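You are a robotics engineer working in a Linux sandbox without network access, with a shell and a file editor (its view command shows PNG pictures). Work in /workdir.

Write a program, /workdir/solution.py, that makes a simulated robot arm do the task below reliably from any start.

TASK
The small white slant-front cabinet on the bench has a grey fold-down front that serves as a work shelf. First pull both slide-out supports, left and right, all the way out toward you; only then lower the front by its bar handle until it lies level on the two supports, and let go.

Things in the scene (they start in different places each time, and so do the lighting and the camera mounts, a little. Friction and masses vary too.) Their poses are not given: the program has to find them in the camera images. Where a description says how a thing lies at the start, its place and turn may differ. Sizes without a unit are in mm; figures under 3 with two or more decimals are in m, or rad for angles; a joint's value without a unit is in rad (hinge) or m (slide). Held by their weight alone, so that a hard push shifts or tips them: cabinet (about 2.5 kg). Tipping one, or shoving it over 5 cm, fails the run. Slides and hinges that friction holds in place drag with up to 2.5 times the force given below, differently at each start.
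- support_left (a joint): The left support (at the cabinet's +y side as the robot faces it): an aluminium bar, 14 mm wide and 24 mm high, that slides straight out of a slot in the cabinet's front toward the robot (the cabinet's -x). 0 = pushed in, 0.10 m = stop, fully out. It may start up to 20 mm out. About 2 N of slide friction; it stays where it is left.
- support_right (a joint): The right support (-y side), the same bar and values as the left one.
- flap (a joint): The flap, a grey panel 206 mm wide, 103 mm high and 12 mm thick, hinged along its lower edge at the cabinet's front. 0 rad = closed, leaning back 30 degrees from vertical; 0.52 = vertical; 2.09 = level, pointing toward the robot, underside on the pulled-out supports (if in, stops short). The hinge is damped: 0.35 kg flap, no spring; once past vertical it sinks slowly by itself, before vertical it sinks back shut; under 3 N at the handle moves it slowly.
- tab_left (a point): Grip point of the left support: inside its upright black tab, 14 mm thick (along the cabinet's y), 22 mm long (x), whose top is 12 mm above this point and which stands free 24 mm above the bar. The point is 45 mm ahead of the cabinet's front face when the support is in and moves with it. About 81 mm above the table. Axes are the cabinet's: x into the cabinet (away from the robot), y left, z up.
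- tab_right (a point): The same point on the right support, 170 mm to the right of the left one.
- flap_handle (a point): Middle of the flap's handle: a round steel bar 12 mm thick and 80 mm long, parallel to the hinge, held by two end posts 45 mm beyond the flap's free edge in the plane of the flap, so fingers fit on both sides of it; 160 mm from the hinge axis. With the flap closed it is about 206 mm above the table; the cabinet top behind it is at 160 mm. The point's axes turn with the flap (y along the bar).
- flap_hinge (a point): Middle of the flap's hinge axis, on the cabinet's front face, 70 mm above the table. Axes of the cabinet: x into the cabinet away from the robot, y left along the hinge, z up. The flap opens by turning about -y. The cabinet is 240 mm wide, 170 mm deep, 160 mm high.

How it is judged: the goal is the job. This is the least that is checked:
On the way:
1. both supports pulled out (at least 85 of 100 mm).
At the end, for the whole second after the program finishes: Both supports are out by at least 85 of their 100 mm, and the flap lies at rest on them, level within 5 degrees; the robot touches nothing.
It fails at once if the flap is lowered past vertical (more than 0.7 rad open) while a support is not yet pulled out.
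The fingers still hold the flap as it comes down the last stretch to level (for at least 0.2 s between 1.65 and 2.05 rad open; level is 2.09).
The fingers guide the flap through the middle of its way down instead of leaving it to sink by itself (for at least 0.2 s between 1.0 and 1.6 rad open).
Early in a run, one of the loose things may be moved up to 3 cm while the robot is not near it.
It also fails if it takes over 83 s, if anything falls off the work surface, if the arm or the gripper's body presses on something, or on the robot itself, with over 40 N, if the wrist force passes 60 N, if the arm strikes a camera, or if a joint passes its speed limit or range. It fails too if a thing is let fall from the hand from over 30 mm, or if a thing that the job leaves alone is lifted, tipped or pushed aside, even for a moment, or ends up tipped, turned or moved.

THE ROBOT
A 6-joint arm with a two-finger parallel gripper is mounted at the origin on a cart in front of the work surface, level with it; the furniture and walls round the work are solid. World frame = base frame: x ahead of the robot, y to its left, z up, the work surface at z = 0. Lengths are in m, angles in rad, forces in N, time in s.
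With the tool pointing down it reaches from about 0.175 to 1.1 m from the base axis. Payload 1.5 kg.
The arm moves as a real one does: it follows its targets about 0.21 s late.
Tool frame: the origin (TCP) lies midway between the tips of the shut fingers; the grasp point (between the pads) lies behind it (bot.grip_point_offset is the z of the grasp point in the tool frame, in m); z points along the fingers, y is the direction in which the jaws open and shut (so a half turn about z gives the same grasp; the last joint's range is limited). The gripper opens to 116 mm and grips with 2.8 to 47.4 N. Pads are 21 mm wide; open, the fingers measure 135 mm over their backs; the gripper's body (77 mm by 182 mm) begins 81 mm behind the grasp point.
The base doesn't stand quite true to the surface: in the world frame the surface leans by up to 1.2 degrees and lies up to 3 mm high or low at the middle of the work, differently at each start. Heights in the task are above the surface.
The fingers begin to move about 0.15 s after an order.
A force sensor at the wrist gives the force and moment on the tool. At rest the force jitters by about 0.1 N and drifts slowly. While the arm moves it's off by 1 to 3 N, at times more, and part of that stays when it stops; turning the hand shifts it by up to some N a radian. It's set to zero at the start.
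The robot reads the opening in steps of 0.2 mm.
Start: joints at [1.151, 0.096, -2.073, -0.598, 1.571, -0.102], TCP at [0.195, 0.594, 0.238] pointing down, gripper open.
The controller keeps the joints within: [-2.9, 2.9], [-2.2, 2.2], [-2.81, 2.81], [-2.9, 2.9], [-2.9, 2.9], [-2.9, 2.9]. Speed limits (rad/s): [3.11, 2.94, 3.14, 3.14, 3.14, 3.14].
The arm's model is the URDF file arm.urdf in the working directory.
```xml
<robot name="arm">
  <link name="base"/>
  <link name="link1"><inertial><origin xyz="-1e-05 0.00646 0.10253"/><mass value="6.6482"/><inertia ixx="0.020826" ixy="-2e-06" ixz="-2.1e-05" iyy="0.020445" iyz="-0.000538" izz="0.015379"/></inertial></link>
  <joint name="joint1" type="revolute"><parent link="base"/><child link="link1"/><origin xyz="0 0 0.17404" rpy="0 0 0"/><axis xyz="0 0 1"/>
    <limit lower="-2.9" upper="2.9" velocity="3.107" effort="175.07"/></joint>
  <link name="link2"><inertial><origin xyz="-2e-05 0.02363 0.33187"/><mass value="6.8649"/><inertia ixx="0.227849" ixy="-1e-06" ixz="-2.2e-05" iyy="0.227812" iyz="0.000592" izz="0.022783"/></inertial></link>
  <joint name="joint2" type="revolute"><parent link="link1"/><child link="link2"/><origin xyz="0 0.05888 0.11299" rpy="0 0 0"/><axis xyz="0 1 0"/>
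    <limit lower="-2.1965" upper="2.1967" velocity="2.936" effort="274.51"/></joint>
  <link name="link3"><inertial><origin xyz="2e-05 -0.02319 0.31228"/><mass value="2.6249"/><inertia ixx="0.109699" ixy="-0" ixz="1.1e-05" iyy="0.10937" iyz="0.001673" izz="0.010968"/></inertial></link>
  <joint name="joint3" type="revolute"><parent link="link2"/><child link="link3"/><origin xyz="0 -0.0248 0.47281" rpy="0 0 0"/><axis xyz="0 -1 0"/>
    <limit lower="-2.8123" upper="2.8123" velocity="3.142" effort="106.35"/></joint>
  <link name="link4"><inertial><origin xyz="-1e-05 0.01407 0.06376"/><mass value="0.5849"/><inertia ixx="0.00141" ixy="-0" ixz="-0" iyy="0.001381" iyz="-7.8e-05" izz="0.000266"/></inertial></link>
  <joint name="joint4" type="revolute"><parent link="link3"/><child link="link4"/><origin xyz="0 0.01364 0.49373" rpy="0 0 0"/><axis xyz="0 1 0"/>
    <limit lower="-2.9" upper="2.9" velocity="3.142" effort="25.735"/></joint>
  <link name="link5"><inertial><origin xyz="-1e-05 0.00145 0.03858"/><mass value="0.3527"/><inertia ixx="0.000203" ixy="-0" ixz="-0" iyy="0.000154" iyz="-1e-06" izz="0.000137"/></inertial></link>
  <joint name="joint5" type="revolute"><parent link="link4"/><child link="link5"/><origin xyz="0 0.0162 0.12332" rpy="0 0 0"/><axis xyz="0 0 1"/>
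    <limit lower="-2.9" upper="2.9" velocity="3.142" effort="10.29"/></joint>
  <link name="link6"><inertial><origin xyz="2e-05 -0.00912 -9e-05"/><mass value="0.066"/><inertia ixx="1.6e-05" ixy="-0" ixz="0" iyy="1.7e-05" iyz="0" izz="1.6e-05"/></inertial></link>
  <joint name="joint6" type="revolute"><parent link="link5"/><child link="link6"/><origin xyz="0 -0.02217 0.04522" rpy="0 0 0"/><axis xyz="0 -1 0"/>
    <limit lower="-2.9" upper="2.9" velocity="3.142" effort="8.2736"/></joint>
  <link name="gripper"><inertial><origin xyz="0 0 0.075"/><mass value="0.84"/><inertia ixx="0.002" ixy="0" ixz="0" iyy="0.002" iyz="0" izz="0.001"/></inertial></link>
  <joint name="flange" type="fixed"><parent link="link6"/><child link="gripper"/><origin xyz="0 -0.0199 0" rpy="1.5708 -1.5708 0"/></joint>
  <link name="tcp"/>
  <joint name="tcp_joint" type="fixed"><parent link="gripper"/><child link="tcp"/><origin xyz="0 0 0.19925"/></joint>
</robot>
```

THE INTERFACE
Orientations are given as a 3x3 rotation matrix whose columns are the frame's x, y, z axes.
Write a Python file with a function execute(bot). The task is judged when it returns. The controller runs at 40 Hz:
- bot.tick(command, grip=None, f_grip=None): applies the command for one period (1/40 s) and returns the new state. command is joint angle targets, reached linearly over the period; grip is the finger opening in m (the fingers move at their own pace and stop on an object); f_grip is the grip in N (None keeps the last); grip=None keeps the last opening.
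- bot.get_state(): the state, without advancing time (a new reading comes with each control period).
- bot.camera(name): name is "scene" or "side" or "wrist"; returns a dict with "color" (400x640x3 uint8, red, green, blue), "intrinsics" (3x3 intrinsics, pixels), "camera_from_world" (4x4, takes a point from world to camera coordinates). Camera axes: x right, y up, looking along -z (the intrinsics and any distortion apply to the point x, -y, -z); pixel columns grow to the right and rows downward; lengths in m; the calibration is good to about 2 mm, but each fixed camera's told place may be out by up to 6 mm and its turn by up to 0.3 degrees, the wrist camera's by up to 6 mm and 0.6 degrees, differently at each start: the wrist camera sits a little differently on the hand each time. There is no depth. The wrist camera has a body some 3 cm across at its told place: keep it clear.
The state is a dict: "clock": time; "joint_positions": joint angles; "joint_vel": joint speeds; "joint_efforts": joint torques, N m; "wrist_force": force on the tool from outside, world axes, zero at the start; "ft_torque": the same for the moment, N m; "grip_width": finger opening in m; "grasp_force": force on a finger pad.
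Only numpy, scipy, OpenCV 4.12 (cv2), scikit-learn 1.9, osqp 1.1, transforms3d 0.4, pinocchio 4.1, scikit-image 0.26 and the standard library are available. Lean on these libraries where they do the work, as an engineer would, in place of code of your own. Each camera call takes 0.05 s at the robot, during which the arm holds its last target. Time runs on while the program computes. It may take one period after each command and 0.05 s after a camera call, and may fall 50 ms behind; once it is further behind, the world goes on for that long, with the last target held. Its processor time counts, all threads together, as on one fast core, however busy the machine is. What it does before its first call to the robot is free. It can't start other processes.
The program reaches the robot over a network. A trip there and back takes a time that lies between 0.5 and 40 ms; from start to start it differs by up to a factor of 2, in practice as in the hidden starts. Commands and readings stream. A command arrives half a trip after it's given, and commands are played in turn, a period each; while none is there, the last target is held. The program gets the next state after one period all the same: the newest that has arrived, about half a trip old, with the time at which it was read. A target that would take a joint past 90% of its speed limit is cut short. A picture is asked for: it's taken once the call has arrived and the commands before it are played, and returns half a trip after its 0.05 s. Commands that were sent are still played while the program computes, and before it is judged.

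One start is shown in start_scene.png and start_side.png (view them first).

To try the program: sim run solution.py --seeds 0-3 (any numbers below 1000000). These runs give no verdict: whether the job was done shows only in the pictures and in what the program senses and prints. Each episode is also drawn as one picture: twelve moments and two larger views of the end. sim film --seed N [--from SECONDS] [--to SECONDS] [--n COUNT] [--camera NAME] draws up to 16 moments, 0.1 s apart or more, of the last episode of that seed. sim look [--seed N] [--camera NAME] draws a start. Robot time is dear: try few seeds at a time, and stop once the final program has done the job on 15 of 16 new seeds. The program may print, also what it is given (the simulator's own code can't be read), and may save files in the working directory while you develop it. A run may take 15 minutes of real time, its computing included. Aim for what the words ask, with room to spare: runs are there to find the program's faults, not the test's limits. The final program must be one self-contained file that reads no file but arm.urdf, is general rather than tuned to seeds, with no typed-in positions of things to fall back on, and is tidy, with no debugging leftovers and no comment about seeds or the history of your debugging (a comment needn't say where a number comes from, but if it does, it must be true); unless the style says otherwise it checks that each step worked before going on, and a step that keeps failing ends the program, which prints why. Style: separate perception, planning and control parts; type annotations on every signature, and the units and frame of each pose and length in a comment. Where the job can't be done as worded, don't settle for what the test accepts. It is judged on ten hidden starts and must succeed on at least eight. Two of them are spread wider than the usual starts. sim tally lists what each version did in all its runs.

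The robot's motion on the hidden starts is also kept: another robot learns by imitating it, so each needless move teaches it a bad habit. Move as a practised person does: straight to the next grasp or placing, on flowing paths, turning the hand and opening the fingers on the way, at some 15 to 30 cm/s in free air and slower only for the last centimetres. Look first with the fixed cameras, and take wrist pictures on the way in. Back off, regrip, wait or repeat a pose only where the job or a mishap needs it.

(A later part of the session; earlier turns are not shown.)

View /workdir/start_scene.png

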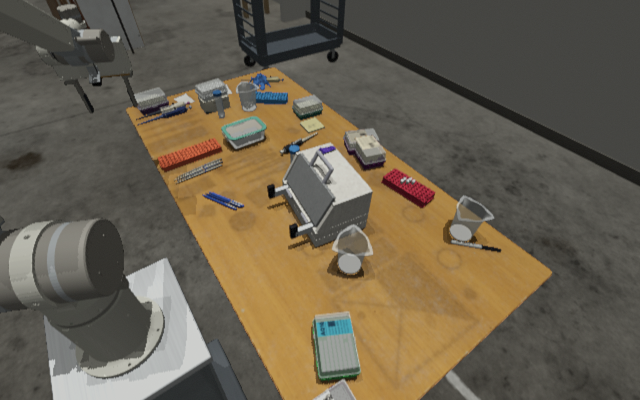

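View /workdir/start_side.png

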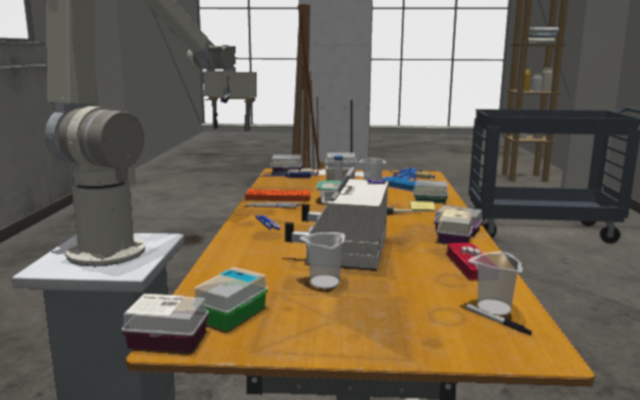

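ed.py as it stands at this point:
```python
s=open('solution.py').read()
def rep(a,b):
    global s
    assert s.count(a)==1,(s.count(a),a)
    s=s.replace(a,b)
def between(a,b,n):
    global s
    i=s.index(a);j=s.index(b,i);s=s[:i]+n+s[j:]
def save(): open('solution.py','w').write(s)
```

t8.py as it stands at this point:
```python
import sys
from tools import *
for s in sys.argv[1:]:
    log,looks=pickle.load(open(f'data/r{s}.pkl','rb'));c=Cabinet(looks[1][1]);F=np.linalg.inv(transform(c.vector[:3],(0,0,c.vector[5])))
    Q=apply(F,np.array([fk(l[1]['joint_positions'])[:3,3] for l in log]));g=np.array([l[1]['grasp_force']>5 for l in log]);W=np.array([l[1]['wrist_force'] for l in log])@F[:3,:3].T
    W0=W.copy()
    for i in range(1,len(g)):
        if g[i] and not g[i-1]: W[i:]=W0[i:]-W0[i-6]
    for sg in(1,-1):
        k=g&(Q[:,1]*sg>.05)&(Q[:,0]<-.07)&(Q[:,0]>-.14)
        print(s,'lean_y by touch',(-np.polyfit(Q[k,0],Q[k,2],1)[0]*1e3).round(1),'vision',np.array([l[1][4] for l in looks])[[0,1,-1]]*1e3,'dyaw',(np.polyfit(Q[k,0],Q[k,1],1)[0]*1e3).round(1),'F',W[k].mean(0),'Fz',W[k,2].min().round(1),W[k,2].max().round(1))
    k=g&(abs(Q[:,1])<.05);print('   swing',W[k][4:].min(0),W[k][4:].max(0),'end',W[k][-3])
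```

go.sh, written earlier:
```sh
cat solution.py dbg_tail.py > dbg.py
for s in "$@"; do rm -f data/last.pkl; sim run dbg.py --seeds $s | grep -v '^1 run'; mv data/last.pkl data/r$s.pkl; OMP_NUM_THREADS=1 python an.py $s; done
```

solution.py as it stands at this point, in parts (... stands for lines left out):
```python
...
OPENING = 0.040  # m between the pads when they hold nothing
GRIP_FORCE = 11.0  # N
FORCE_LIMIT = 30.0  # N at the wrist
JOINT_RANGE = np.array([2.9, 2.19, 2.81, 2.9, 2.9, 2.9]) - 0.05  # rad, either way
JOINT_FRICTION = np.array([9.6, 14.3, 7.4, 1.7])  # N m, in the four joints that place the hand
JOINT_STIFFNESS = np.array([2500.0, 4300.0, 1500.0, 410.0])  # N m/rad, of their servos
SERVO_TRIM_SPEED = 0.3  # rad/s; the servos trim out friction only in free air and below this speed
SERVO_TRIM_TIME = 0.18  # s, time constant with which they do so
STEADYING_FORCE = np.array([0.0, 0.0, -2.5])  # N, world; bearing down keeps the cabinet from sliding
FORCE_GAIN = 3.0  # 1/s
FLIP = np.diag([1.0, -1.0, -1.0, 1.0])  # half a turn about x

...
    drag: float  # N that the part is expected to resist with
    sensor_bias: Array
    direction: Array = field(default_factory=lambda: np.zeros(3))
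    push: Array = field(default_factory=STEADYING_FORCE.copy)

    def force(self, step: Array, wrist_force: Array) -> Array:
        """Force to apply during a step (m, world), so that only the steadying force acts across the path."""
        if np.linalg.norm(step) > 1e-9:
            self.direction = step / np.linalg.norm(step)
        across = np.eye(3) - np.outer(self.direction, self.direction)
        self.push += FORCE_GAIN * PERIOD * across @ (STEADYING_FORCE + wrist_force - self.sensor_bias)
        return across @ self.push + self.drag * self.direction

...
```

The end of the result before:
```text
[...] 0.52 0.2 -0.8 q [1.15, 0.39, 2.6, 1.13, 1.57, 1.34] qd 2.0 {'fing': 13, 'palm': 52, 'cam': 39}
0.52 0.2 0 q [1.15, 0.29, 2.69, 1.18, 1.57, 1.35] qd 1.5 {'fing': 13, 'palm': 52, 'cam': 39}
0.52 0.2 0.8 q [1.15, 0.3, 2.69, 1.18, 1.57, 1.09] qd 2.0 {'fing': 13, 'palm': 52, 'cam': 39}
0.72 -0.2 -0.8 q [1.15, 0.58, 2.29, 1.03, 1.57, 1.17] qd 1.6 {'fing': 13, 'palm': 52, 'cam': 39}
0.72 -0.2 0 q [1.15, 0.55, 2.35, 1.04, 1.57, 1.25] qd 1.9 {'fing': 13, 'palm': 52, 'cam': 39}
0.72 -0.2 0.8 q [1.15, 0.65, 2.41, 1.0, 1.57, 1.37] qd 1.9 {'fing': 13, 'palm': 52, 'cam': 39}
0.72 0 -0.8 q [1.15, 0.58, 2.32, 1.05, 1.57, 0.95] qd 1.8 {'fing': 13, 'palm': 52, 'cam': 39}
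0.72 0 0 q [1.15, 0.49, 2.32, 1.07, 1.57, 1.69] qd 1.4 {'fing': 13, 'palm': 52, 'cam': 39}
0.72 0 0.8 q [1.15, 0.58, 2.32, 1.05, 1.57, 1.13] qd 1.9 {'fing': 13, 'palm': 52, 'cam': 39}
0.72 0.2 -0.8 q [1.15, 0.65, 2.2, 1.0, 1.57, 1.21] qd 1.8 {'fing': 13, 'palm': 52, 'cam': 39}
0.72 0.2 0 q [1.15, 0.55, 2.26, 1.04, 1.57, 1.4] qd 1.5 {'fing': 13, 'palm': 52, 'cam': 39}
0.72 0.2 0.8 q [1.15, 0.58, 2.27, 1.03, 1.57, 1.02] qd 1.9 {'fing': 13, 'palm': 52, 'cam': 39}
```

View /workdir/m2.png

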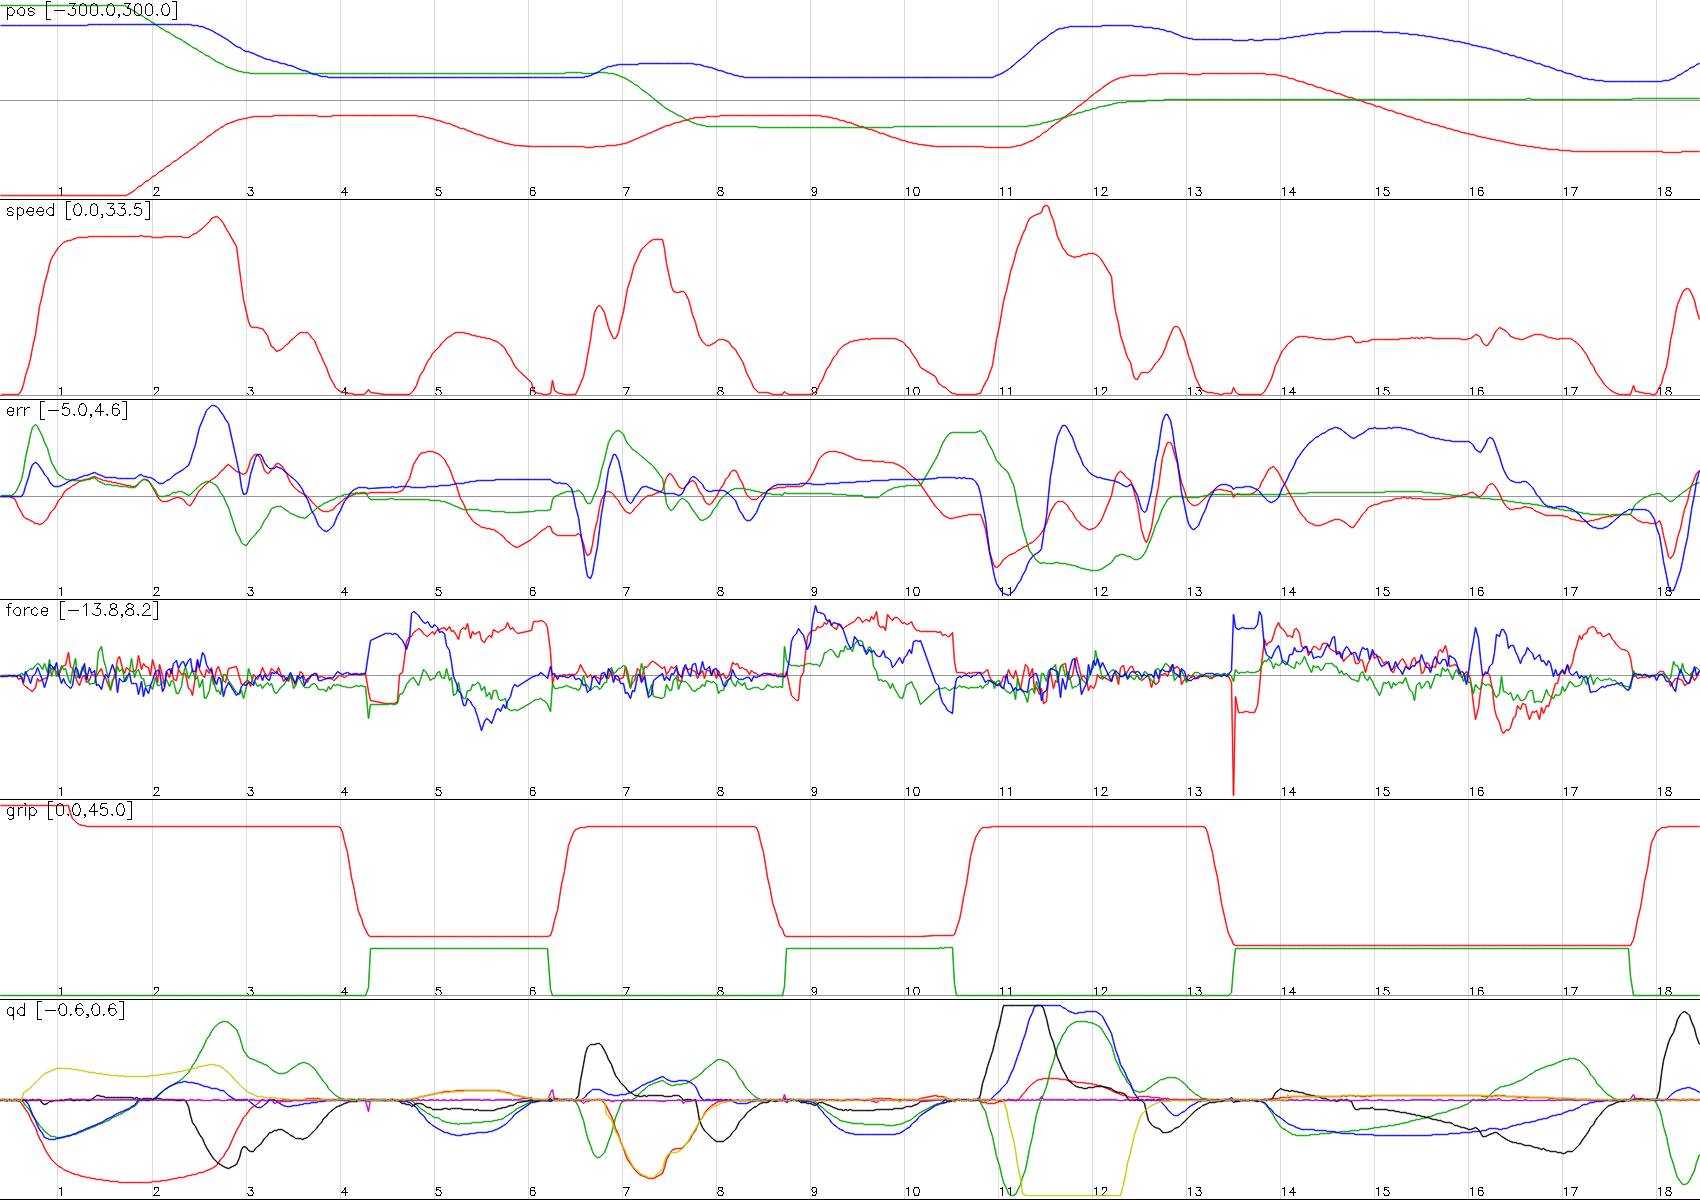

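```bash
cd /workdir; python - <<'E'
from ed import *
rep("FORCE_GAIN = 3.0","FORCE_GAIN = 2.2");rep("2.9]) - 0.05","2.9]) - 0.035")
rep("STEADYING_FORCE.copy)\n","STEADYING_FORCE.copy)\n    age: float = 0.0  # s\n")
rep("        self.push += FORCE","        self.age += PERIOD\n        if self.age > 2 * ARM_LAG:  # until the arm is under way, the sensor shows only the grip's squeeze\n            self.push += FORCE")
save()
E
cp dbg_tail.py dbg_keep.py
cat >> dbg_tail.py <<'E'
NEAREST_UPRIGHT=0.46
_s=Job.survey
def _sv(self):
    _s(self);self.tracker.vector[[0,1,5]]+=(.021,-.022,.08)
Job.survey=_sv
E
sh go.sh 3; python t8.py 3; cp m.png a.png
cp dbg_keep.py dbg_tail.py; cat >> dbg_tail.py <<'E'
_t=Job.take_hold;_n=[0]
def _th(self,g,*a):
    _n[0]+=1
    _t(self,g+(0.035*UP if _n[0] in(2,4) else 0),*a)
Job.take_hold=_th
_s=Job.survey
def _sv(self):
    _s(self);self.tracker.vector[[0,1]]+=(-.025,.018)
Job.survey=_sv
E
sh go.sh 6; python t8.py 6; cp dbg_keep.py dbg_tail.py
```

```text
seed 3: ran (20.22 s, 0.22 s of it while the program computed)
  peaks (forces smoothed over 0.04 s; joint_speed as a share of its limit): {'wrist_N': 13.98, 'joint_speed': 0.6}
  printed:
    Done: the supports are out by 100.1 and 100.1 mm and the flap is -0.1 degrees from level.
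seed 3 drawn, picture: /workdir/pics/film_23_3.png
    0.0 True [536.9  40.5  -1.4   2.4 -20.2 268.5   4.   11.4   0. ] [0.87, 0.82] tabs [1.0, 1.0] flap [0.71, 0.71] 421
    3.0 True [538.5  46.1  -4.6   3.9 -21.2 264.5   4.5  12.5   0.1] [0.81] tabs [0.57, 1.0] flap [0.77] 266
    4.9 True [538.8  46.6  -4.4   7.4 -22.3 266.3   5.1  12.7  -0.2] [0.81, 0.9] tabs [0.96, 1.0] flap [0.79, 0.86] 398
    6.1 True [537.7  44.8  -4.3   8.  -21.7 282.3  97.7  12.8  -0.3] [0.81, 0.86] tabs [0.88, 0.89] flap [0.84, 0.75] 440
    7.7 True [538.6  45.3  -4.5   8.  -21.9 275.9 101.4  13.   -0.7] [0.88] tabs [1.0, 0.86] flap [0.97] 213
   10.3 True [537.8  45.2  -4.7   8.5 -21.9 278.4 100.6  99.1  -0.6] [0.81, 0.89] tabs [0.92, 0.92] flap [0.69, 0.71] 463
   12.4 True [537.5  45.1  -4.    8.3 -23.3 271.6 100.5 100.9   0.1] [0.91] tabs [1.0, 0.89] flap [0.86] 340
   18.6 True [ 537.9   46.6   -4.1    9.3  -22.5  260.8  100.1  100.1 2096.7] [0.8, 0.81, 0.81] tabs [0.78, 0.96] flap [0.86, 0.61, 0.78] 156
  cam [ 0.6  2.2 -3.4 -1.2 -4.6 -0.9] Fmax [10.4  5.4 15.9]
3 lean_y by touch -19.5 vision [-20.2 -21.2 -22.5] dyaw 17.6 F [ 3.1 -0.2  3.6] Fz -8.3 10.6
3 lean_y by touch -21.1 vision [-20.2 -21.2 -22.5] dyaw 10.2 F [ 5.1 -0.3  3.4] Fz 0.9 5.6
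   swing [-9.2 -3.9 -0.9] [ 5.7  6.2 10.3] end [-6.  -0.6 -0.4]
seed 6: ran (26.83 s, 0.23 s of it while the program computed)
  peaks (forces smoothed over 0.04 s; joint_speed as a share of its limit): {'wrist_N': 12.84, 'joint_speed': 0.58}
  printed:
    pulling out the right support: the fingers shut to 0 mm instead of 14 mm
    lowering the flap: the fingers shut to 0 mm instead of 12 mm
    Done: the supports are out by 100.4 and 100.1 mm and the flap is -1.3 degrees from level.
seed 6 drawn, picture: /workdir/pics/film_24_6.png
    0.0 True [618.7  35.9   1.2   9.4   4.   85.9   1.9   5.   -0.5] [0.84, 0.85] tabs [1.0, 1.0] flap [0.59, 0.81] 413
    3.0 True [616.   34.8   0.3   8.7   6.   86.2   1.7   5.   -0.7] [0.86] tabs [0.97, 1.0] flap [0.68] 278
    4.7 True [616.1  34.9   0.2   9.1   5.9  86.5   1.7   5.   -1.1] [0.81, 0.83] tabs [0.73, 1.0] flap [0.8, 0.66] 397
    6.0 True [616.2  34.9   0.1   9.2   5.5  86.9  98.1   4.9  -1.5] [0.82, 0.82] tabs [0.96, 0.89] flap [0.8, 0.59] 438
    7.6 True [615.8  34.4   0.4   9.1   5.9  86.  100.7   4.9  -1.5] [0.82] tabs [0.95, 0.9] flap [0.67] 247
   10.8 True [615.9  34.6  -0.1   9.2   6.   85.3 100.5   4.9  -1.5] [0.9] tabs [0.93, 0.96] flap [0.83] 247
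   13.5 True [616.   35.   -0.    9.1   6.1  87.  100.6  99.   -1.8] [0.84, 0.84] tabs [1.0, 1.0] flap [0.8, 0.72] 445
   15.6 True [615.8  33.7  -0.1   7.8   5.6  87.2 100.5 101.7  -1.1] [0.91] tabs [0.95, 0.89] flap [0.86] 344
   19.0 True [615.8  33.5  -0.2   7.4   5.4  87.5 100.4 101.8  -0.8] [0.94] tabs [1.0, 0.91] flap [0.94] 340
   25.2 True [ 614.7   33.3    0.8    7.6    7.1   88.3  100.4  100.1 2117.1] [0.86, 0.82, 0.91] tabs [0.78, 0.86] flap [0.94, 0.76, 0.92] 210
  cam [ 1.7  2.9 -5.  -2.9 -2.5 -4.8] Fmax [12.6  8.7 12. ]
6 lean_y by touch 13.6 vision [4.  6.  7.1] dyaw 0.1 F [ 5.5 -0.4  7. ] Fz 4.7 9.3
6 lean_y by touch 13.1 vision [4.  6.  7.1] dyaw 2.5 F [4.5 1.1 4.9] Fz 3.6 7.2
   swing [-7.1 -3.4 -1.7] [5.8 6.8 8.4] end [ 2.3 -0.8 -1.2]
```

View /workdir/pics/film_23_3.png

```bash
cd /workdir; sed -n '/^class Tracker/,$p' solution.py; awk 'length>120' solution.py
```

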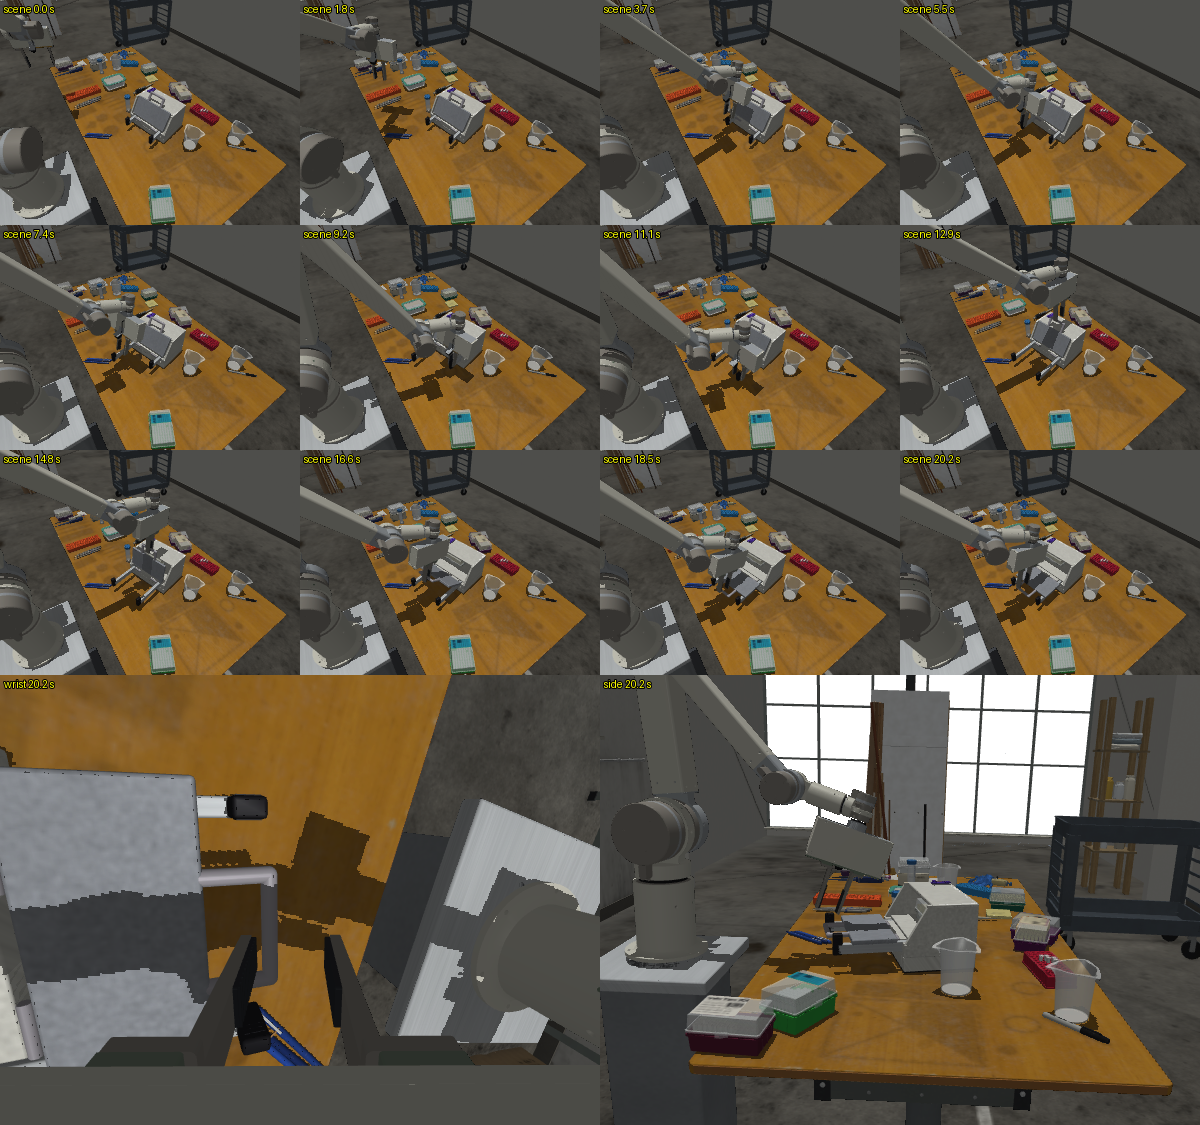

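```text
class Tracker:
    """Holds the estimate of the cabinet and of the cameras' errors, and updates it from pictures."""

    MATCH = 0.55  # share of edge points that must agree with a picture
    FLAP_MATCH = 0.45  # the same for the flap alone, some of whose edges are grey on grey
    REACHES = (8, 6, 5, 4, 3, 3, 2, 2)  # pixels

    def __init__(self) -> None:
        self.vector = np.zeros(len(PRIOR_SIGMA))
        self.vector[[OUT_LEFT, OUT_RIGHT]] = START_OUT
        self.covariance = np.diag(PRIOR_SIGMA ** 2)

    @property
    def cabinet(self) -> Cabinet:
        """The cabinet as now estimated."""
        return Cabinet(self.vector.copy())

    def expect(self, index: int, value: float, sigma: float) -> None:
        """Note that the robot has moved a joint of the cabinet to about a value (m or rad)."""
        self.vector[index] = value
        self.covariance[index, index] += sigma ** 2

    def calibrate_wrist(self, view: View) -> Generator[None, None, bool]:
        """Find how the wrist camera sits on the hand from where it sees the finger pads."""
        steps = np.linspace(-0.011, 0.011, 19)  # m, optical frame
        shifts = box(steps, steps, steps[::3])
        scores = shift_scores(view, edge_maps(view, 3.0), view.outline(self.vector, FINGER_PARTS), shifts)
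        start = self.vector.copy()
        start[CAMERA_ERROR["wrist"]][:3] += shifts[scores.argmax()]
        vector, covariance = yield from fit([view], FINGER_PARTS, start, self.vector, self.covariance, self.REACHES)
        if agreement(view, vector, FINGER_PARTS) < self.MATCH:
            return False
        self.vector, self.covariance = vector, covariance
        return True

    def locate(self, views: Sequence[View]) -> Generator[None, None, bool]:
        """Find the cabinet anywhere in the first view, and fit it to all the views."""
        maps = edge_maps(views[0], 4.0)
        for place in places_from_tabs(views[0]):
            guess = self.vector.copy()
            guess[[X, Y, YAW]] = place
            if (yield from self.refine(views, (yield from search(views[0], maps, guess)))):
                return True
        return False

    def follow(self, views: Sequence[View], may_have_moved: bool) -> Generator[None, None, bool]:
        """Find the cabinet again near where it was last seen."""
        if not may_have_moved and (yield from self.refine(views, self.vector)):
            return True
        start = yield from search(views[0], edge_maps(views[0], 6.0), self.vector)
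        return (yield from self.refine(views, start))

    def refine(self, views: Sequence[View], start: Array, in_place: bool = False) -> Generator[None, None, bool]:
        """Fit from a starting vector, and keep the result if the first view agrees with it.

        With the cabinet known to be in place, what differs is put down to the cameras' errors.
        """
        loose = self.covariance.copy()
        if not in_place:
            loose[[X, Y, Z, YAW], [X, Y, Z, YAW]] += np.square([0.02, 0.02, 0.001, 0.1])  # m, m, m, rad
        vector, covariance = yield from fit(views, CABINET_PARTS, start, start, loose, self.REACHES)
        if (len(views[0].outline(vector, CABINET_PARTS).points) < FEWEST_POINTS
                or agreement(views[0], vector, CABINET_PARTS) < self.MATCH):
            return False
        self.vector, self.covariance = vector, covariance
        return True

    def find_tab(self, view: View, side: int) -> Generator[None, None, bool]:
        """Confirm that a tab is where it is thought to be, or else look for it along its slide."""
        parts = (LEFT_SUPPORT + side,)
        if agreement(view, self.vector, parts, black_only=True) >= self.MATCH:
            return True
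        best_score, best = 0.0, self.vector
        for count, out in enumerate(np.linspace(0.0, SUPPORT_TRAVEL, 68), 1):
            vector = self.vector.copy()
            vector[OUT_LEFT + side] = out
            score = agreement(view, vector, parts, black_only=True)
            if score > best_score:
                best_score, best = score, vector
            if count % 10 == 0:
                yield
        return best_score >= self.MATCH and (yield from self.refine([view], best))


# ------------------------------------------------------------------------------------------------
# Planning: the hand's path is a sum of smooth strokes that overlap in time
# ------------------------------------------------------------------------------------------------
FREE_SPEED = 0.28  # m/s
CONTACT_SPEED = 0.10  # m/s
TURN_SPEED = 1.6  # rad/s
RAMP = 0.45  # s to get up to speed
HOVER = 0.045  # m above a grasp pose, where the finger tips are clear of what is to be grasped
HANDLE_DEPTH = 0.005  # m that the handle sits behind the grasp point, as it rolls between the pads
OVERTRAVEL = 0.001  # m that a pull aims past the stop, taken up by the arm's give
UP = np.array([0.0, 0.0, 1.0, 0.0, 0.0, 0.0])
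NO_TURN = np.zeros(3)
NEAREST_UPRIGHT = 0.365  # m from the base axis; any nearer, an upright hand folds the elbow too far
WRIST_HEIGHT = 0.24  # m from the finger tips up to the wrist
MOST_PITCH = 0.35  # rad; any more brings the gripper's body too near the cabinet


@dataclass
class Stroke:
    """A movement that starts and ends at rest."""
    shape: Callable[[float], Array]  # share done (0 to 1) -> change of the hand pose (m, rad; world)
    start: float  # s
    duration: float  # s

    def offset(self, time: float) -> Array:
        """Change of the hand pose (m, rad; world) at a time (s); the speed rises and falls as a cosine."""
        ramp = min(RAMP, self.duration / 2)
        since = np.clip(time - self.start, 0.0, self.duration) - np.array([0.0, self.duration - ramp])
        ramping = since.clip(0.0, ramp)
        covered = (ramping - ramp / np.pi * np.sin(np.pi * ramping / ramp)) / 2 + (since - ramp).clip(0.0)
        return self.shape((covered[0] - covered[1]) / (self.duration - ramp))


def stroke_duration(length: float, speed: float, turn: float = 0.0) -> float:
    """Time (s) for a stroke of a length (m) and turn (rad) that keeps within a speed (m/s)."""
    cruise = max(length / speed, abs(turn) / TURN_SPEED, 0.03)
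    return cruise + RAMP if cruise > RAMP else 2 * float(np.sqrt(cruise * RAMP))


@dataclass
class Path:
    """The hand's pose (m, rad; world) over time; strokes may be added while it is being followed."""
    origin: Array
    time: float = 0.0  # s
    strokes: list[Stroke] = field(default_factory=list)

    def pose(self, time: float = np.inf) -> Array:
        """Hand pose (m, rad; world) at a time (s); by default where the path ends."""
        return self.origin + sum(stroke.offset(time) for stroke in self.strokes)

    def remaining(self) -> float:
        """Time (s) until the last stroke ends."""
        return max([0.0] + [stroke.start + stroke.duration - self.time for stroke in self.strokes])

    def advance(self, period: float) -> Array:
        """Move on by a period (s) and return the hand pose (m, rad; world)."""
        self.time += period
        for stroke in [s for s in self.strokes if s.start + s.duration <= self.time]:
            self.origin = self.origin + stroke.shape(1.0)
            self.strokes.remove(stroke)
        return self.pose(self.time)

    def stop(self) -> None:
        """Drop what is left of all strokes."""
        self.origin, self.strokes = self.pose(self.time), []

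    def shift(self, change: Array, speed: float, overlap: float = np.inf) -> None:
        """Add a straight stroke (m, rad; world) that starts up to overlap (s) before the others end."""
        duration = stroke_duration(float(np.linalg.norm(change[:3])), speed, change[YAW])
        start = self.time + max(0.0, self.remaining() - overlap)
        self.strokes.append(Stroke(lambda share: share * change, start, duration))


def elbow_relief(cabinet: Cabinet, nearest: Array) -> Array:
    """Change of the hand's attitude (rad, world) that lets it reach a point (m, world) near the base.

    The wrist is pitched toward the cabinet, about the cabinet's y, by as little as will do.
    """
    inward = np.array([np.cos(cabinet.vector[YAW]), np.sin(cabinet.vector[YAW])])
    distance = np.linalg.norm(nearest[:2])
    gain = WRIST_HEIGHT * max(inward @ nearest[:2] / distance, 0.3)  # m of reach per rad
    return np.clip((NEAREST_UPRIGHT - distance) / gain, 0.0, MOST_PITCH) * np.array([-inward[1], inward[0], 0.0])


class Planner:
    """Lays out the strokes of the job for a cabinet as estimated."""

    def __init__(self, path: Path, grasp_offset: float) -> None:
        self.path = path
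        self.grasp_offset = grasp_offset  # m, z of the grasp point in the tool frame

    def tab_grasp(self, cabinet: Cabinet, side: int) -> Array:
        """Hand pose (m, rad; world) on a tab, with the jaws across its thickness."""
        attitude = cabinet.attitude + elbow_relief(cabinet, cabinet.tab(side, SUPPORT_TRAVEL))
        return np.r_[cabinet.tab(side, cabinet.out(side)), attitude] + self.grasp_offset * UP

    def handle_grasp(self, cabinet: Cabinet) -> Array:
        """Hand pose (m, rad; world) on the shut flap's handle, with the jaws across the bar.

        Unless the hand has turned already, it turns the way that keeps its camera away from the forearm.
        """
        outward, present = np.arctan2(cabinet.vector[Y], cabinet.vector[X]), self.path.pose()[YAW]
        attitude = min((cabinet.attitude + (0.0, 0.0, turn) for turn in (np.pi / 2, -np.pi / 2)),
                       key=lambda angles: abs(angles[2] - outward) + abs(angles[2] - present))
        return np.r_[cabinet.handle(0.0), attitude] + (self.grasp_offset - HANDLE_DEPTH) * UP

    def travel(self, grasp: Array) -> None:
        """Go to above a grasp pose (m, rad; world), gaining height early and losing it late."""
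        change = grasp + HOVER * UP - self.path.pose()
        climb = change * UP
        if change[2] > 0:
            self.path.shift(climb, FREE_SPEED)
            self.path.shift(change - climb, FREE_SPEED, overlap=self.path.remaining() - 0.28)
        else:
            self.path.shift(change - climb, FREE_SPEED)
            self.path.shift(climb, 0.7 * FREE_SPEED, overlap=0.8)

    def descend(self, grasp: Array) -> None:
        """Line up with a freshly measured grasp pose (m, rad; world) and go down to it."""
        change = grasp - self.path.pose()
        self.path.shift(change - change * UP, 0.7 * FREE_SPEED)
        self.path.shift(change * UP, 1.3 * CONTACT_SPEED, overlap=0.38)

    def pull(self, cabinet: Cabinet, side: int) -> None:
        """Draw the held support along its slide to the stop."""
        change = cabinet.tab(side, SUPPORT_TRAVEL + OVERTRAVEL) - cabinet.tab(side, cabinet.out(side))
        self.path.shift(np.r_[change, NO_TURN], CONTACT_SPEED)

    def swing(self, cabinet: Cabinet) -> None:
        """Carry the held handle round the hinge from shut to level; the bar turns between the pads."""
        shut, pitch = cabinet.handle(0.0), elbow_relief(cabinet, cabinet.handle(FLAP_LEVEL))
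        duration = stroke_duration(float(np.linalg.norm(HANDLE)) * FLAP_LEVEL, CONTACT_SPEED)
        self.path.strokes.append(Stroke(lambda share: np.r_[cabinet.handle(share * FLAP_LEVEL) - shut, share * pitch],
                                        self.path.time, duration))

    def rise(self, height: float) -> None:
        """Lift the hand straight up by a height (m)."""
        self.path.shift(height * UP, FREE_SPEED)


# ------------------------------------------------------------------------------------------------
# Control: follows the path, works the gripper, watches the force and takes the pictures
# ------------------------------------------------------------------------------------------------
PERIOD = 1 / 40  # s
ARM_LAG = 0.21  # s
OPENING = 0.040  # m between the pads when they hold nothing
GRIP_FORCE = 11.0  # N
FORCE_LIMIT = 30.0  # N at the wrist
JOINT_RANGE = np.array([2.9, 2.19, 2.81, 2.9, 2.9, 2.9]) - 0.035  # rad, either way
JOINT_FRICTION = np.array([9.6, 14.3, 7.4, 1.7])  # N m, in the four joints that place the hand
JOINT_STIFFNESS = np.array([2500.0, 4300.0, 1500.0, 410.0])  # N m/rad, of their servos
SERVO_TRIM_SPEED = 0.3  # rad/s; the servos trim out friction only in free air and below this speed
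SERVO_TRIM_TIME = 0.18  # s, time constant with which they do so
STEADYING_FORCE = np.array([0.0, 0.0, -2.5])  # N, world; bearing down keeps the cabinet from sliding
FORCE_GAIN = 2.2  # 1/s
FLIP = np.diag([1.0, -1.0, -1.0, 1.0])  # half a turn about x


class Arm:
    """Kinematics and statics of the arm."""

    def __init__(self) -> None:
        self.model = pin.buildModelFromUrdf("arm.urdf")
        self.data = self.model.createData()
        self.tool = self.model.getFrameId("tcp")

    def forward(self, joints: Array) -> Array:
        """World from tool (4x4, m) at the joint angles (rad)."""
        pin.framesForwardKinematics(self.model, self.data, joints)
        return self.data.oMf[self.tool].homogeneous.copy()

    def jacobian(self, joints: Array) -> Array:
        """The tool's velocity (m/s, rad/s; world) per joint speed (rad/s) at the joint angles (rad)."""
        return pin.computeFrameJacobian(self.model, self.data, joints, self.tool, pin.LOCAL_WORLD_ALIGNED)

    def gravity(self, joints: Array) -> Array:
        """Joint torques (N m) that carry the arm's weight at the joint angles (rad)."""
        return pin.computeGeneralizedGravity(self.model, self.data, joints)

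    def inverse(self, pose: Array, joints: Array) -> Array:
        """Joint angles (rad) for a hand pose (m, rad; world), by Newton steps from nearby angles."""
        goal = pose_frame(pose) @ FLIP
        for _ in range(8):
            now = self.forward(joints)
            error = np.r_[goal[:3, 3] - now[:3, 3], pin.log3(goal[:3, :3] @ now[:3, :3].T)]
            if np.abs(error).max() < 1e-6 and (np.abs(joints) < JOINT_RANGE).all():
                return joints
            joints = joints + np.linalg.solve(self.jacobian(joints), error)
        raise StepFailed("the path leaves the arm's reach")


@dataclass
class Hold:
    """Force control on a held part, which can move only along its own slide or arc (N, world)."""
    thickness: float  # m
    drag: float  # N that the part is expected to resist with
    sensor_bias: Array
    direction: Array = field(default_factory=lambda: np.zeros(3))
    push: Array = field(default_factory=STEADYING_FORCE.copy)
    age: float = 0.0  # s

    def force(self, step: Array, wrist_force: Array) -> Array:
        """Force to apply during a step (m, world), so that only the steadying force acts across the path."""
        if np.linalg.norm(step) > 1e-9:
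            self.direction = step / np.linalg.norm(step)
        across = np.eye(3) - np.outer(self.direction, self.direction)
        self.age += PERIOD
        if self.age > 2 * ARM_LAG:  # until the arm is under way, the sensor shows only the grip's squeeze
< truncated 22 characters >+= FORCE_GAIN * PERIOD * across @ (STEADYING_FORCE + wrist_force - self.sensor_bias)
        return across @ self.push + self.drag * self.direction


class Robot:
    """Streams the path to the arm, one period at a time."""

    def __init__(self, bot: Any) -> None:
        self.bot = bot
        self.arm = Arm()
        self.state = bot.get_state()
        self.joints = np.array(self.state["joint_positions"])  # rad, where the path now wants them
        tool = self.arm.forward(self.joints)
        self.path = Path(np.r_[tool[:3, 3], tool[1, 2], -tool[0, 2], np.arctan2(tool[1, 0], tool[0, 0])])
        self.opening = OPENING  # m
        self.command = self.joints  # rad, the targets last sent
        self.direction = np.zeros(4)  # -1 to 1, the way each of the first four joints last moved
        self.trim = np.zeros(4)  # N m that their servos add by themselves against friction
        self.hold: Hold | None = None
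        self.force = np.zeros(3)  # N, world, that the hand is to apply
        # Optical from tool (4x4, m) as told, read while the arm is still at rest.
        self.wrist_mount = FLIP @ bot.camera("wrist")["camera_from_world"] @ tool

    def hand_position(self) -> Array:
        """The measured place of the tool's origin (m, world)."""
        return self.arm.forward(self.state["joint_positions"])[:3, 3]

    def view(self, name: str) -> View:
        """Take a picture."""
        shot = self.bot.camera(name)
        optical_from_world = FLIP @ shot["camera_from_world"]
        if name == "wrist":
            tool = np.linalg.inv(optical_from_world) @ self.wrist_mount
        else:
            tool = self.arm.forward(self.state["joint_positions"])
        return View(name, shot["color"].astype(np.float32) / 255, shot["intrinsics"], optical_from_world,
                    tool, self.state["grip_width"])

    def friction(self, step: Array) -> Array:
        """Friction torques (N m) during a step of the joints (rad), less what the servos trim out."""
        reversal = 0.0004  # rad of travel over which friction builds up
        self.direction = np.clip(self.direction + step[:4] / reversal, -1.0, 1.0)
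        friction = JOINT_FRICTION * self.direction
        if self.hold is None and np.abs(step).max() < SERVO_TRIM_SPEED * PERIOD:
            self.trim += (friction - self.trim) * PERIOD / SERVO_TRIM_TIME
        return friction - self.trim

    def measure_trim(self) -> None:
        """With the arm at rest, read the servos' trim and the joints' friction from the joint torques."""
        joints = self.state["joint_positions"]
        torques = (self.state["joint_efforts"] - self.arm.gravity(joints))[:4]
        self.trim = torques - JOINT_STIFFNESS * (self.command - joints)[:4]
        self.direction = np.clip(torques / JOINT_FRICTION, -1.0, 1.0)

    def tick(self) -> None:
        """Send the next point of the path, offset by what the joints give under friction and load."""
        before = self.path.pose(self.path.time)
        pose = self.path.advance(PERIOD)
        joints = self.arm.inverse(pose, self.joints)
        wanted = self.hold.force((pose - before)[:3], self.state["wrist_force"]) if self.hold else np.zeros(3)
        self.force += 0.3 * (wanted - self.force)
        torques = self.friction(joints - self.joints) + self.arm.jacobian(joints)[:3, :4].T @ self.force
        self.joints, self.command = joints, joints + np.r_[torques / JOINT_STIFFNESS, 0.0, 0.0]
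        self.state = self.bot.tick(self.command, grip=self.opening, f_grip=GRIP_FORCE)

    def follow(self, until: float = 0.0) -> None:
        """Follow the path until a time (s) is left, watching the force and the grip."""
        while self.path.remaining() > until:
            self.tick()
            if np.linalg.norm(self.state["wrist_force"]) > FORCE_LIMIT:
                raise StepFailed("the hand met too much resistance")
            if self.hold and self.state["grip_width"] < self.hold.thickness / 2:
                raise StepFailed("it slipped out of the fingers")

    def halt(self) -> None:
        """Give up the path and bring the target back to where the hand is."""
        self.path.stop()
        self.path.shift(np.r_[self.hand_position() - self.path.pose()[:3], NO_TURN], FREE_SPEED)

    def wait(self, duration: float) -> None:
        """Let a time (s) pass."""
        for _ in range(round(duration / PERIOD)):
            self.tick()

    def meanwhile(self, work: Generator[None, None, bool]) -> bool:
        """Run a computation in slices, keeping the arm on its path in between; returns its result."""
        while True:
            try:
                next(work)
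            except StopIteration as done:
                return done.value
            if self.path.strokes:
                self.tick()

    def grip(self, thickness: float, drag: float) -> None:
        """Shut the fingers, gently at the last, on a part of a thickness (m) that moves with a drag (N)."""
        free_forces = [self.state["wrist_force"]]
        for _ in range(round(1.5 / PERIOD)):
            touching = -0.001 < self.opening - thickness < 0.006
            self.opening = max(0.0, self.opening - (0.04 if touching else 0.14) * PERIOD)
            self.tick()
            gap = self.state["grip_width"] - thickness
            if gap > 0.005:
                free_forces.append(self.state["wrist_force"])
            elif abs(gap) < 0.003 and self.state["grasp_force"] > 0.7 * GRIP_FORCE:
                self.hold = Hold(thickness, drag, np.median(free_forces[-5:], axis=0))
                self.measure_trim()
                return
        raise StepFailed(f"the fingers shut to {1000 * self.state['grip_width']:.0f} mm "
                         f"instead of {1000 * thickness:.0f} mm")

    def release(self) -> None:
        """Open the fingers; returns as soon as they are clear of what they held."""
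        clear = min(self.state["grip_width"] + 0.002, OPENING - 0.005)  # m
        self.opening, self.hold = OPENING, None
        for _ in range(round(1.5 / PERIOD)):
            self.tick()
            if self.state["grip_width"] > clear:
                return
        raise StepFailed("the fingers do not open")


# ------------------------------------------------------------------------------------------------
# The job
# ------------------------------------------------------------------------------------------------
TRIES = 3
SUPPORT_DRAG = 3.5  # N, middle of the range of the slides' friction
TAB_LOOK, HANDLE_LOOK = 0.38, 0.2  # s before the hand is above a grasp, when the wrist picture is taken
AT_STOP = 0.097  # m out, from which a pull is finished
FULLY_OUT = 0.094  # m out, from which a later picture confirms it
LEVEL_TOLERANCE = np.radians(3.0)


class Job:
    """The steps of the job, each checked before the next."""

    def __init__(self, bot: Any) -> None:
        self.robot = Robot(bot)
        self.planner = Planner(self.robot.path, bot.grip_point_offset)
        self.tracker = Tracker()
        self.seen_close = False  # whether the wrist camera's last sight of the cabinet still holds
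        self.cameras_aligned = False  # whether the fixed cameras have been matched to the wrist camera
        self.engaged = False  # whether the fingers are down round a tab or the handle

    def run(self) -> None:
        """Do the whole job."""
        self.attempt("finding the cabinet", self.survey)
        self.attempt("calibrating the wrist camera", self.calibrate)
        pushed_in = [LEFT, RIGHT]
        for _ in range(TRIES):
            for side in pushed_in:
                self.attempt(f"pulling out the {SIDE_NAMES[side]} support", partial(self.pull_support, side))
            self.attempt("approaching the handle", self.approach_handle)
            pushed_in = self.supports_not_out()
            if not pushed_in:
                break
        else:
            raise StepFailed(f"the {SIDE_NAMES[pushed_in[0]]} support does not come all the way out")
        self.attempt("lowering the flap", self.lower_flap)
        self.attempt("checking the result", self.inspect)

    def attempt(self, name: str, step: Callable[[], None]) -> None:
        """Do a step; after a failure let go, get clear and try again, a few times at most."""
        for _ in range(TRIES):
            try:
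                step()
                return
            except StepFailed as failure:
                print(f"{name}: {failure}")
                self.get_clear()
        raise StepFailed(f"{name} failed {TRIES} times")

    def get_clear(self) -> None:
        """After a mishap: if the hand is down on the cabinet, stop, let go and lift it off."""
        if self.engaged:
            self.robot.halt()
            self.let_go()
            self.planner.rise(HOVER)
        self.robot.wait(self.robot.path.remaining() + ARM_LAG)
        self.seen_close = False

    def supports_not_out(self) -> list[int]:
        """The supports that were last seen short of their stops."""
        return [side for side in (LEFT, RIGHT) if self.tracker.cabinet.out(side) < FULLY_OUT]

    def survey(self) -> None:
        """Find the cabinet with the fixed cameras."""
        if not self.robot.meanwhile(self.tracker.locate([self.robot.view("scene"), self.robot.view("side")])):
            raise StepFailed("the fixed cameras do not show the cabinet")

    def calibrate(self) -> None:
        """Find how the wrist camera sits on the hand."""
        if not self.robot.meanwhile(self.tracker.calibrate_wrist(self.robot.view("wrist"))):
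            raise StepFailed("the wrist camera does not show the finger pads")

    def fixed_views(self) -> list[View]:
        """Pictures from the fixed cameras, first the one in which the working arm hides less."""
        return [self.robot.view("side"), self.robot.view("scene")]

    def approach(self, grasp: Array, look: float, tabs: Sequence[int]) -> View:
        """Head for a grasp pose (m, rad; world); a time (s) before arriving, measure the cabinet and tabs."""
        self.planner.travel(grasp)
        self.robot.follow(until=look)
        view = self.robot.view("wrist")
        if not self.robot.meanwhile(self.tracker.follow([view], may_have_moved=not self.seen_close)):
            self.robot.meanwhile(self.tracker.follow(self.fixed_views(), may_have_moved=True))
            raise StepFailed("the wrist camera does not show the cabinet where it should be")
        self.seen_close = True
        for side in tabs:
            if not self.robot.meanwhile(self.tracker.find_tab(view, side)):
                raise StepFailed(f"the wrist camera does not show the {SIDE_NAMES[side]} tab")
        return view

    def approach_handle(self) -> None:
        """Head for the handle, and on the way measure both supports and see that the flap is shut."""
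        view = self.approach(self.planner.handle_grasp(self.tracker.cabinet), HANDLE_LOOK, (LEFT, RIGHT))
        if agreement(view, self.tracker.vector, (FLAP,)) < Tracker.FLAP_MATCH:
            raise StepFailed("the wrist camera does not show the flap shut")

    def take_hold(self, grasp: Array, thickness: float, drag: float = 0.0) -> None:
        """Go down to a grasp pose (m, rad; world) and grip a part of a thickness (m) and a drag (N)."""
        self.engaged = True
        self.planner.descend(grasp)
        self.robot.follow()
        self.robot.grip(thickness, drag)

    def hand_depth(self) -> float:
        """The hand's x (m, cabinet frame)."""
        return float(apply(np.linalg.inv(self.tracker.cabinet.frame()), self.robot.hand_position())[0])

    def let_go(self) -> None:
        """Release what the fingers hold."""
        self.robot.release()
        self.engaged = False

    def pull_support(self, side: int) -> None:
        """Take a support by its tab and draw it out to the stop."""
        self.approach(self.planner.tab_grasp(self.tracker.cabinet, side), TAB_LOOK, (side,))
        self.take_hold(self.planner.tab_grasp(self.tracker.cabinet, side), TAB_THICKNESS, SUPPORT_DRAG)
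        hand_when_in = self.hand_depth() + self.tracker.cabinet.out(side)  # m, cabinet frame
        self.planner.pull(self.tracker.cabinet, side)
        if not self.cameras_aligned:
            alignment = self.tracker.refine(self.fixed_views(), self.tracker.vector, in_place=True)
            self.cameras_aligned = self.robot.meanwhile(alignment)
        for _ in range(TRIES):
            self.tracker.expect(OUT_LEFT + side, SUPPORT_TRAVEL, 0.02)
            self.robot.follow()
            # The cabinet may have come along with the support: if so, pull on without letting go.
            self.robot.meanwhile(self.tracker.follow(self.fixed_views(), may_have_moved=False))
            self.robot.wait(2 * PERIOD)
            out = hand_when_in - self.hand_depth()
            self.tracker.expect(OUT_LEFT + side, min(out, SUPPORT_TRAVEL), 0.02)
            if out > AT_STOP:
                self.let_go()
                return
            self.planner.pull(self.tracker.cabinet, side)
        raise StepFailed(f"it is out by only {1000 * out:.0f} mm")

    def lower_flap(self) -> None:
        """Take the handle, guide the flap down onto the supports, let go and lift the hand away."""
        if not self.seen_close:
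            self.approach_handle()
        if self.supports_not_out():
            raise StepFailed("a support is not out")
        self.take_hold(self.planner.handle_grasp(self.tracker.cabinet), HANDLE_THICKNESS)
        self.planner.swing(self.tracker.cabinet)
        self.robot.follow()
        self.robot.wait(ARM_LAG)
        self.let_go()
        self.planner.rise(1.5 * HOVER)
        self.robot.follow()

    def inspect(self) -> None:
        """Check with all cameras that the flap lies level on supports that are out."""
        self.tracker.expect(ANGLE, FLAP_LEVEL, 0.1)
        views = [self.robot.view(name) for name in ("wrist", "scene", "side")]
        if (not self.robot.meanwhile(self.tracker.follow(views, may_have_moved=False))
                or max(agreement(view, self.tracker.vector, (FLAP,)) for view in views) < Tracker.MATCH):
            raise StepFailed("the cameras do not show the flap lying on the supports")
        cabinet, tilt = self.tracker.cabinet, FLAP_LEVEL - self.tracker.vector[ANGLE]
        summary = (f"the supports are out by {1000 * cabinet.out(LEFT):.1f} and {1000 * cabinet.out(RIGHT):.1f} mm "
                   f"and the flap is {np.degrees(tilt):.1f} degrees from level")
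        if abs(tilt) > LEVEL_TOLERANCE or self.supports_not_out():
            raise StepFailed(summary)
        print(f"Done: {summary}.")


def execute(bot: Any) -> None:
    """Entry point: do the job, or print why it was given up."""
    cv2.setNumThreads(1)
    try:
        Job(bot).run()
    except StepFailed as failure:
        print(f"Stopped: {failure}.")
    merit = ((middle >= before) & (middle > after) & (middle > faint)) * np.sqrt(middle) * np.exp(-(offsets / reach) ** 2)
```

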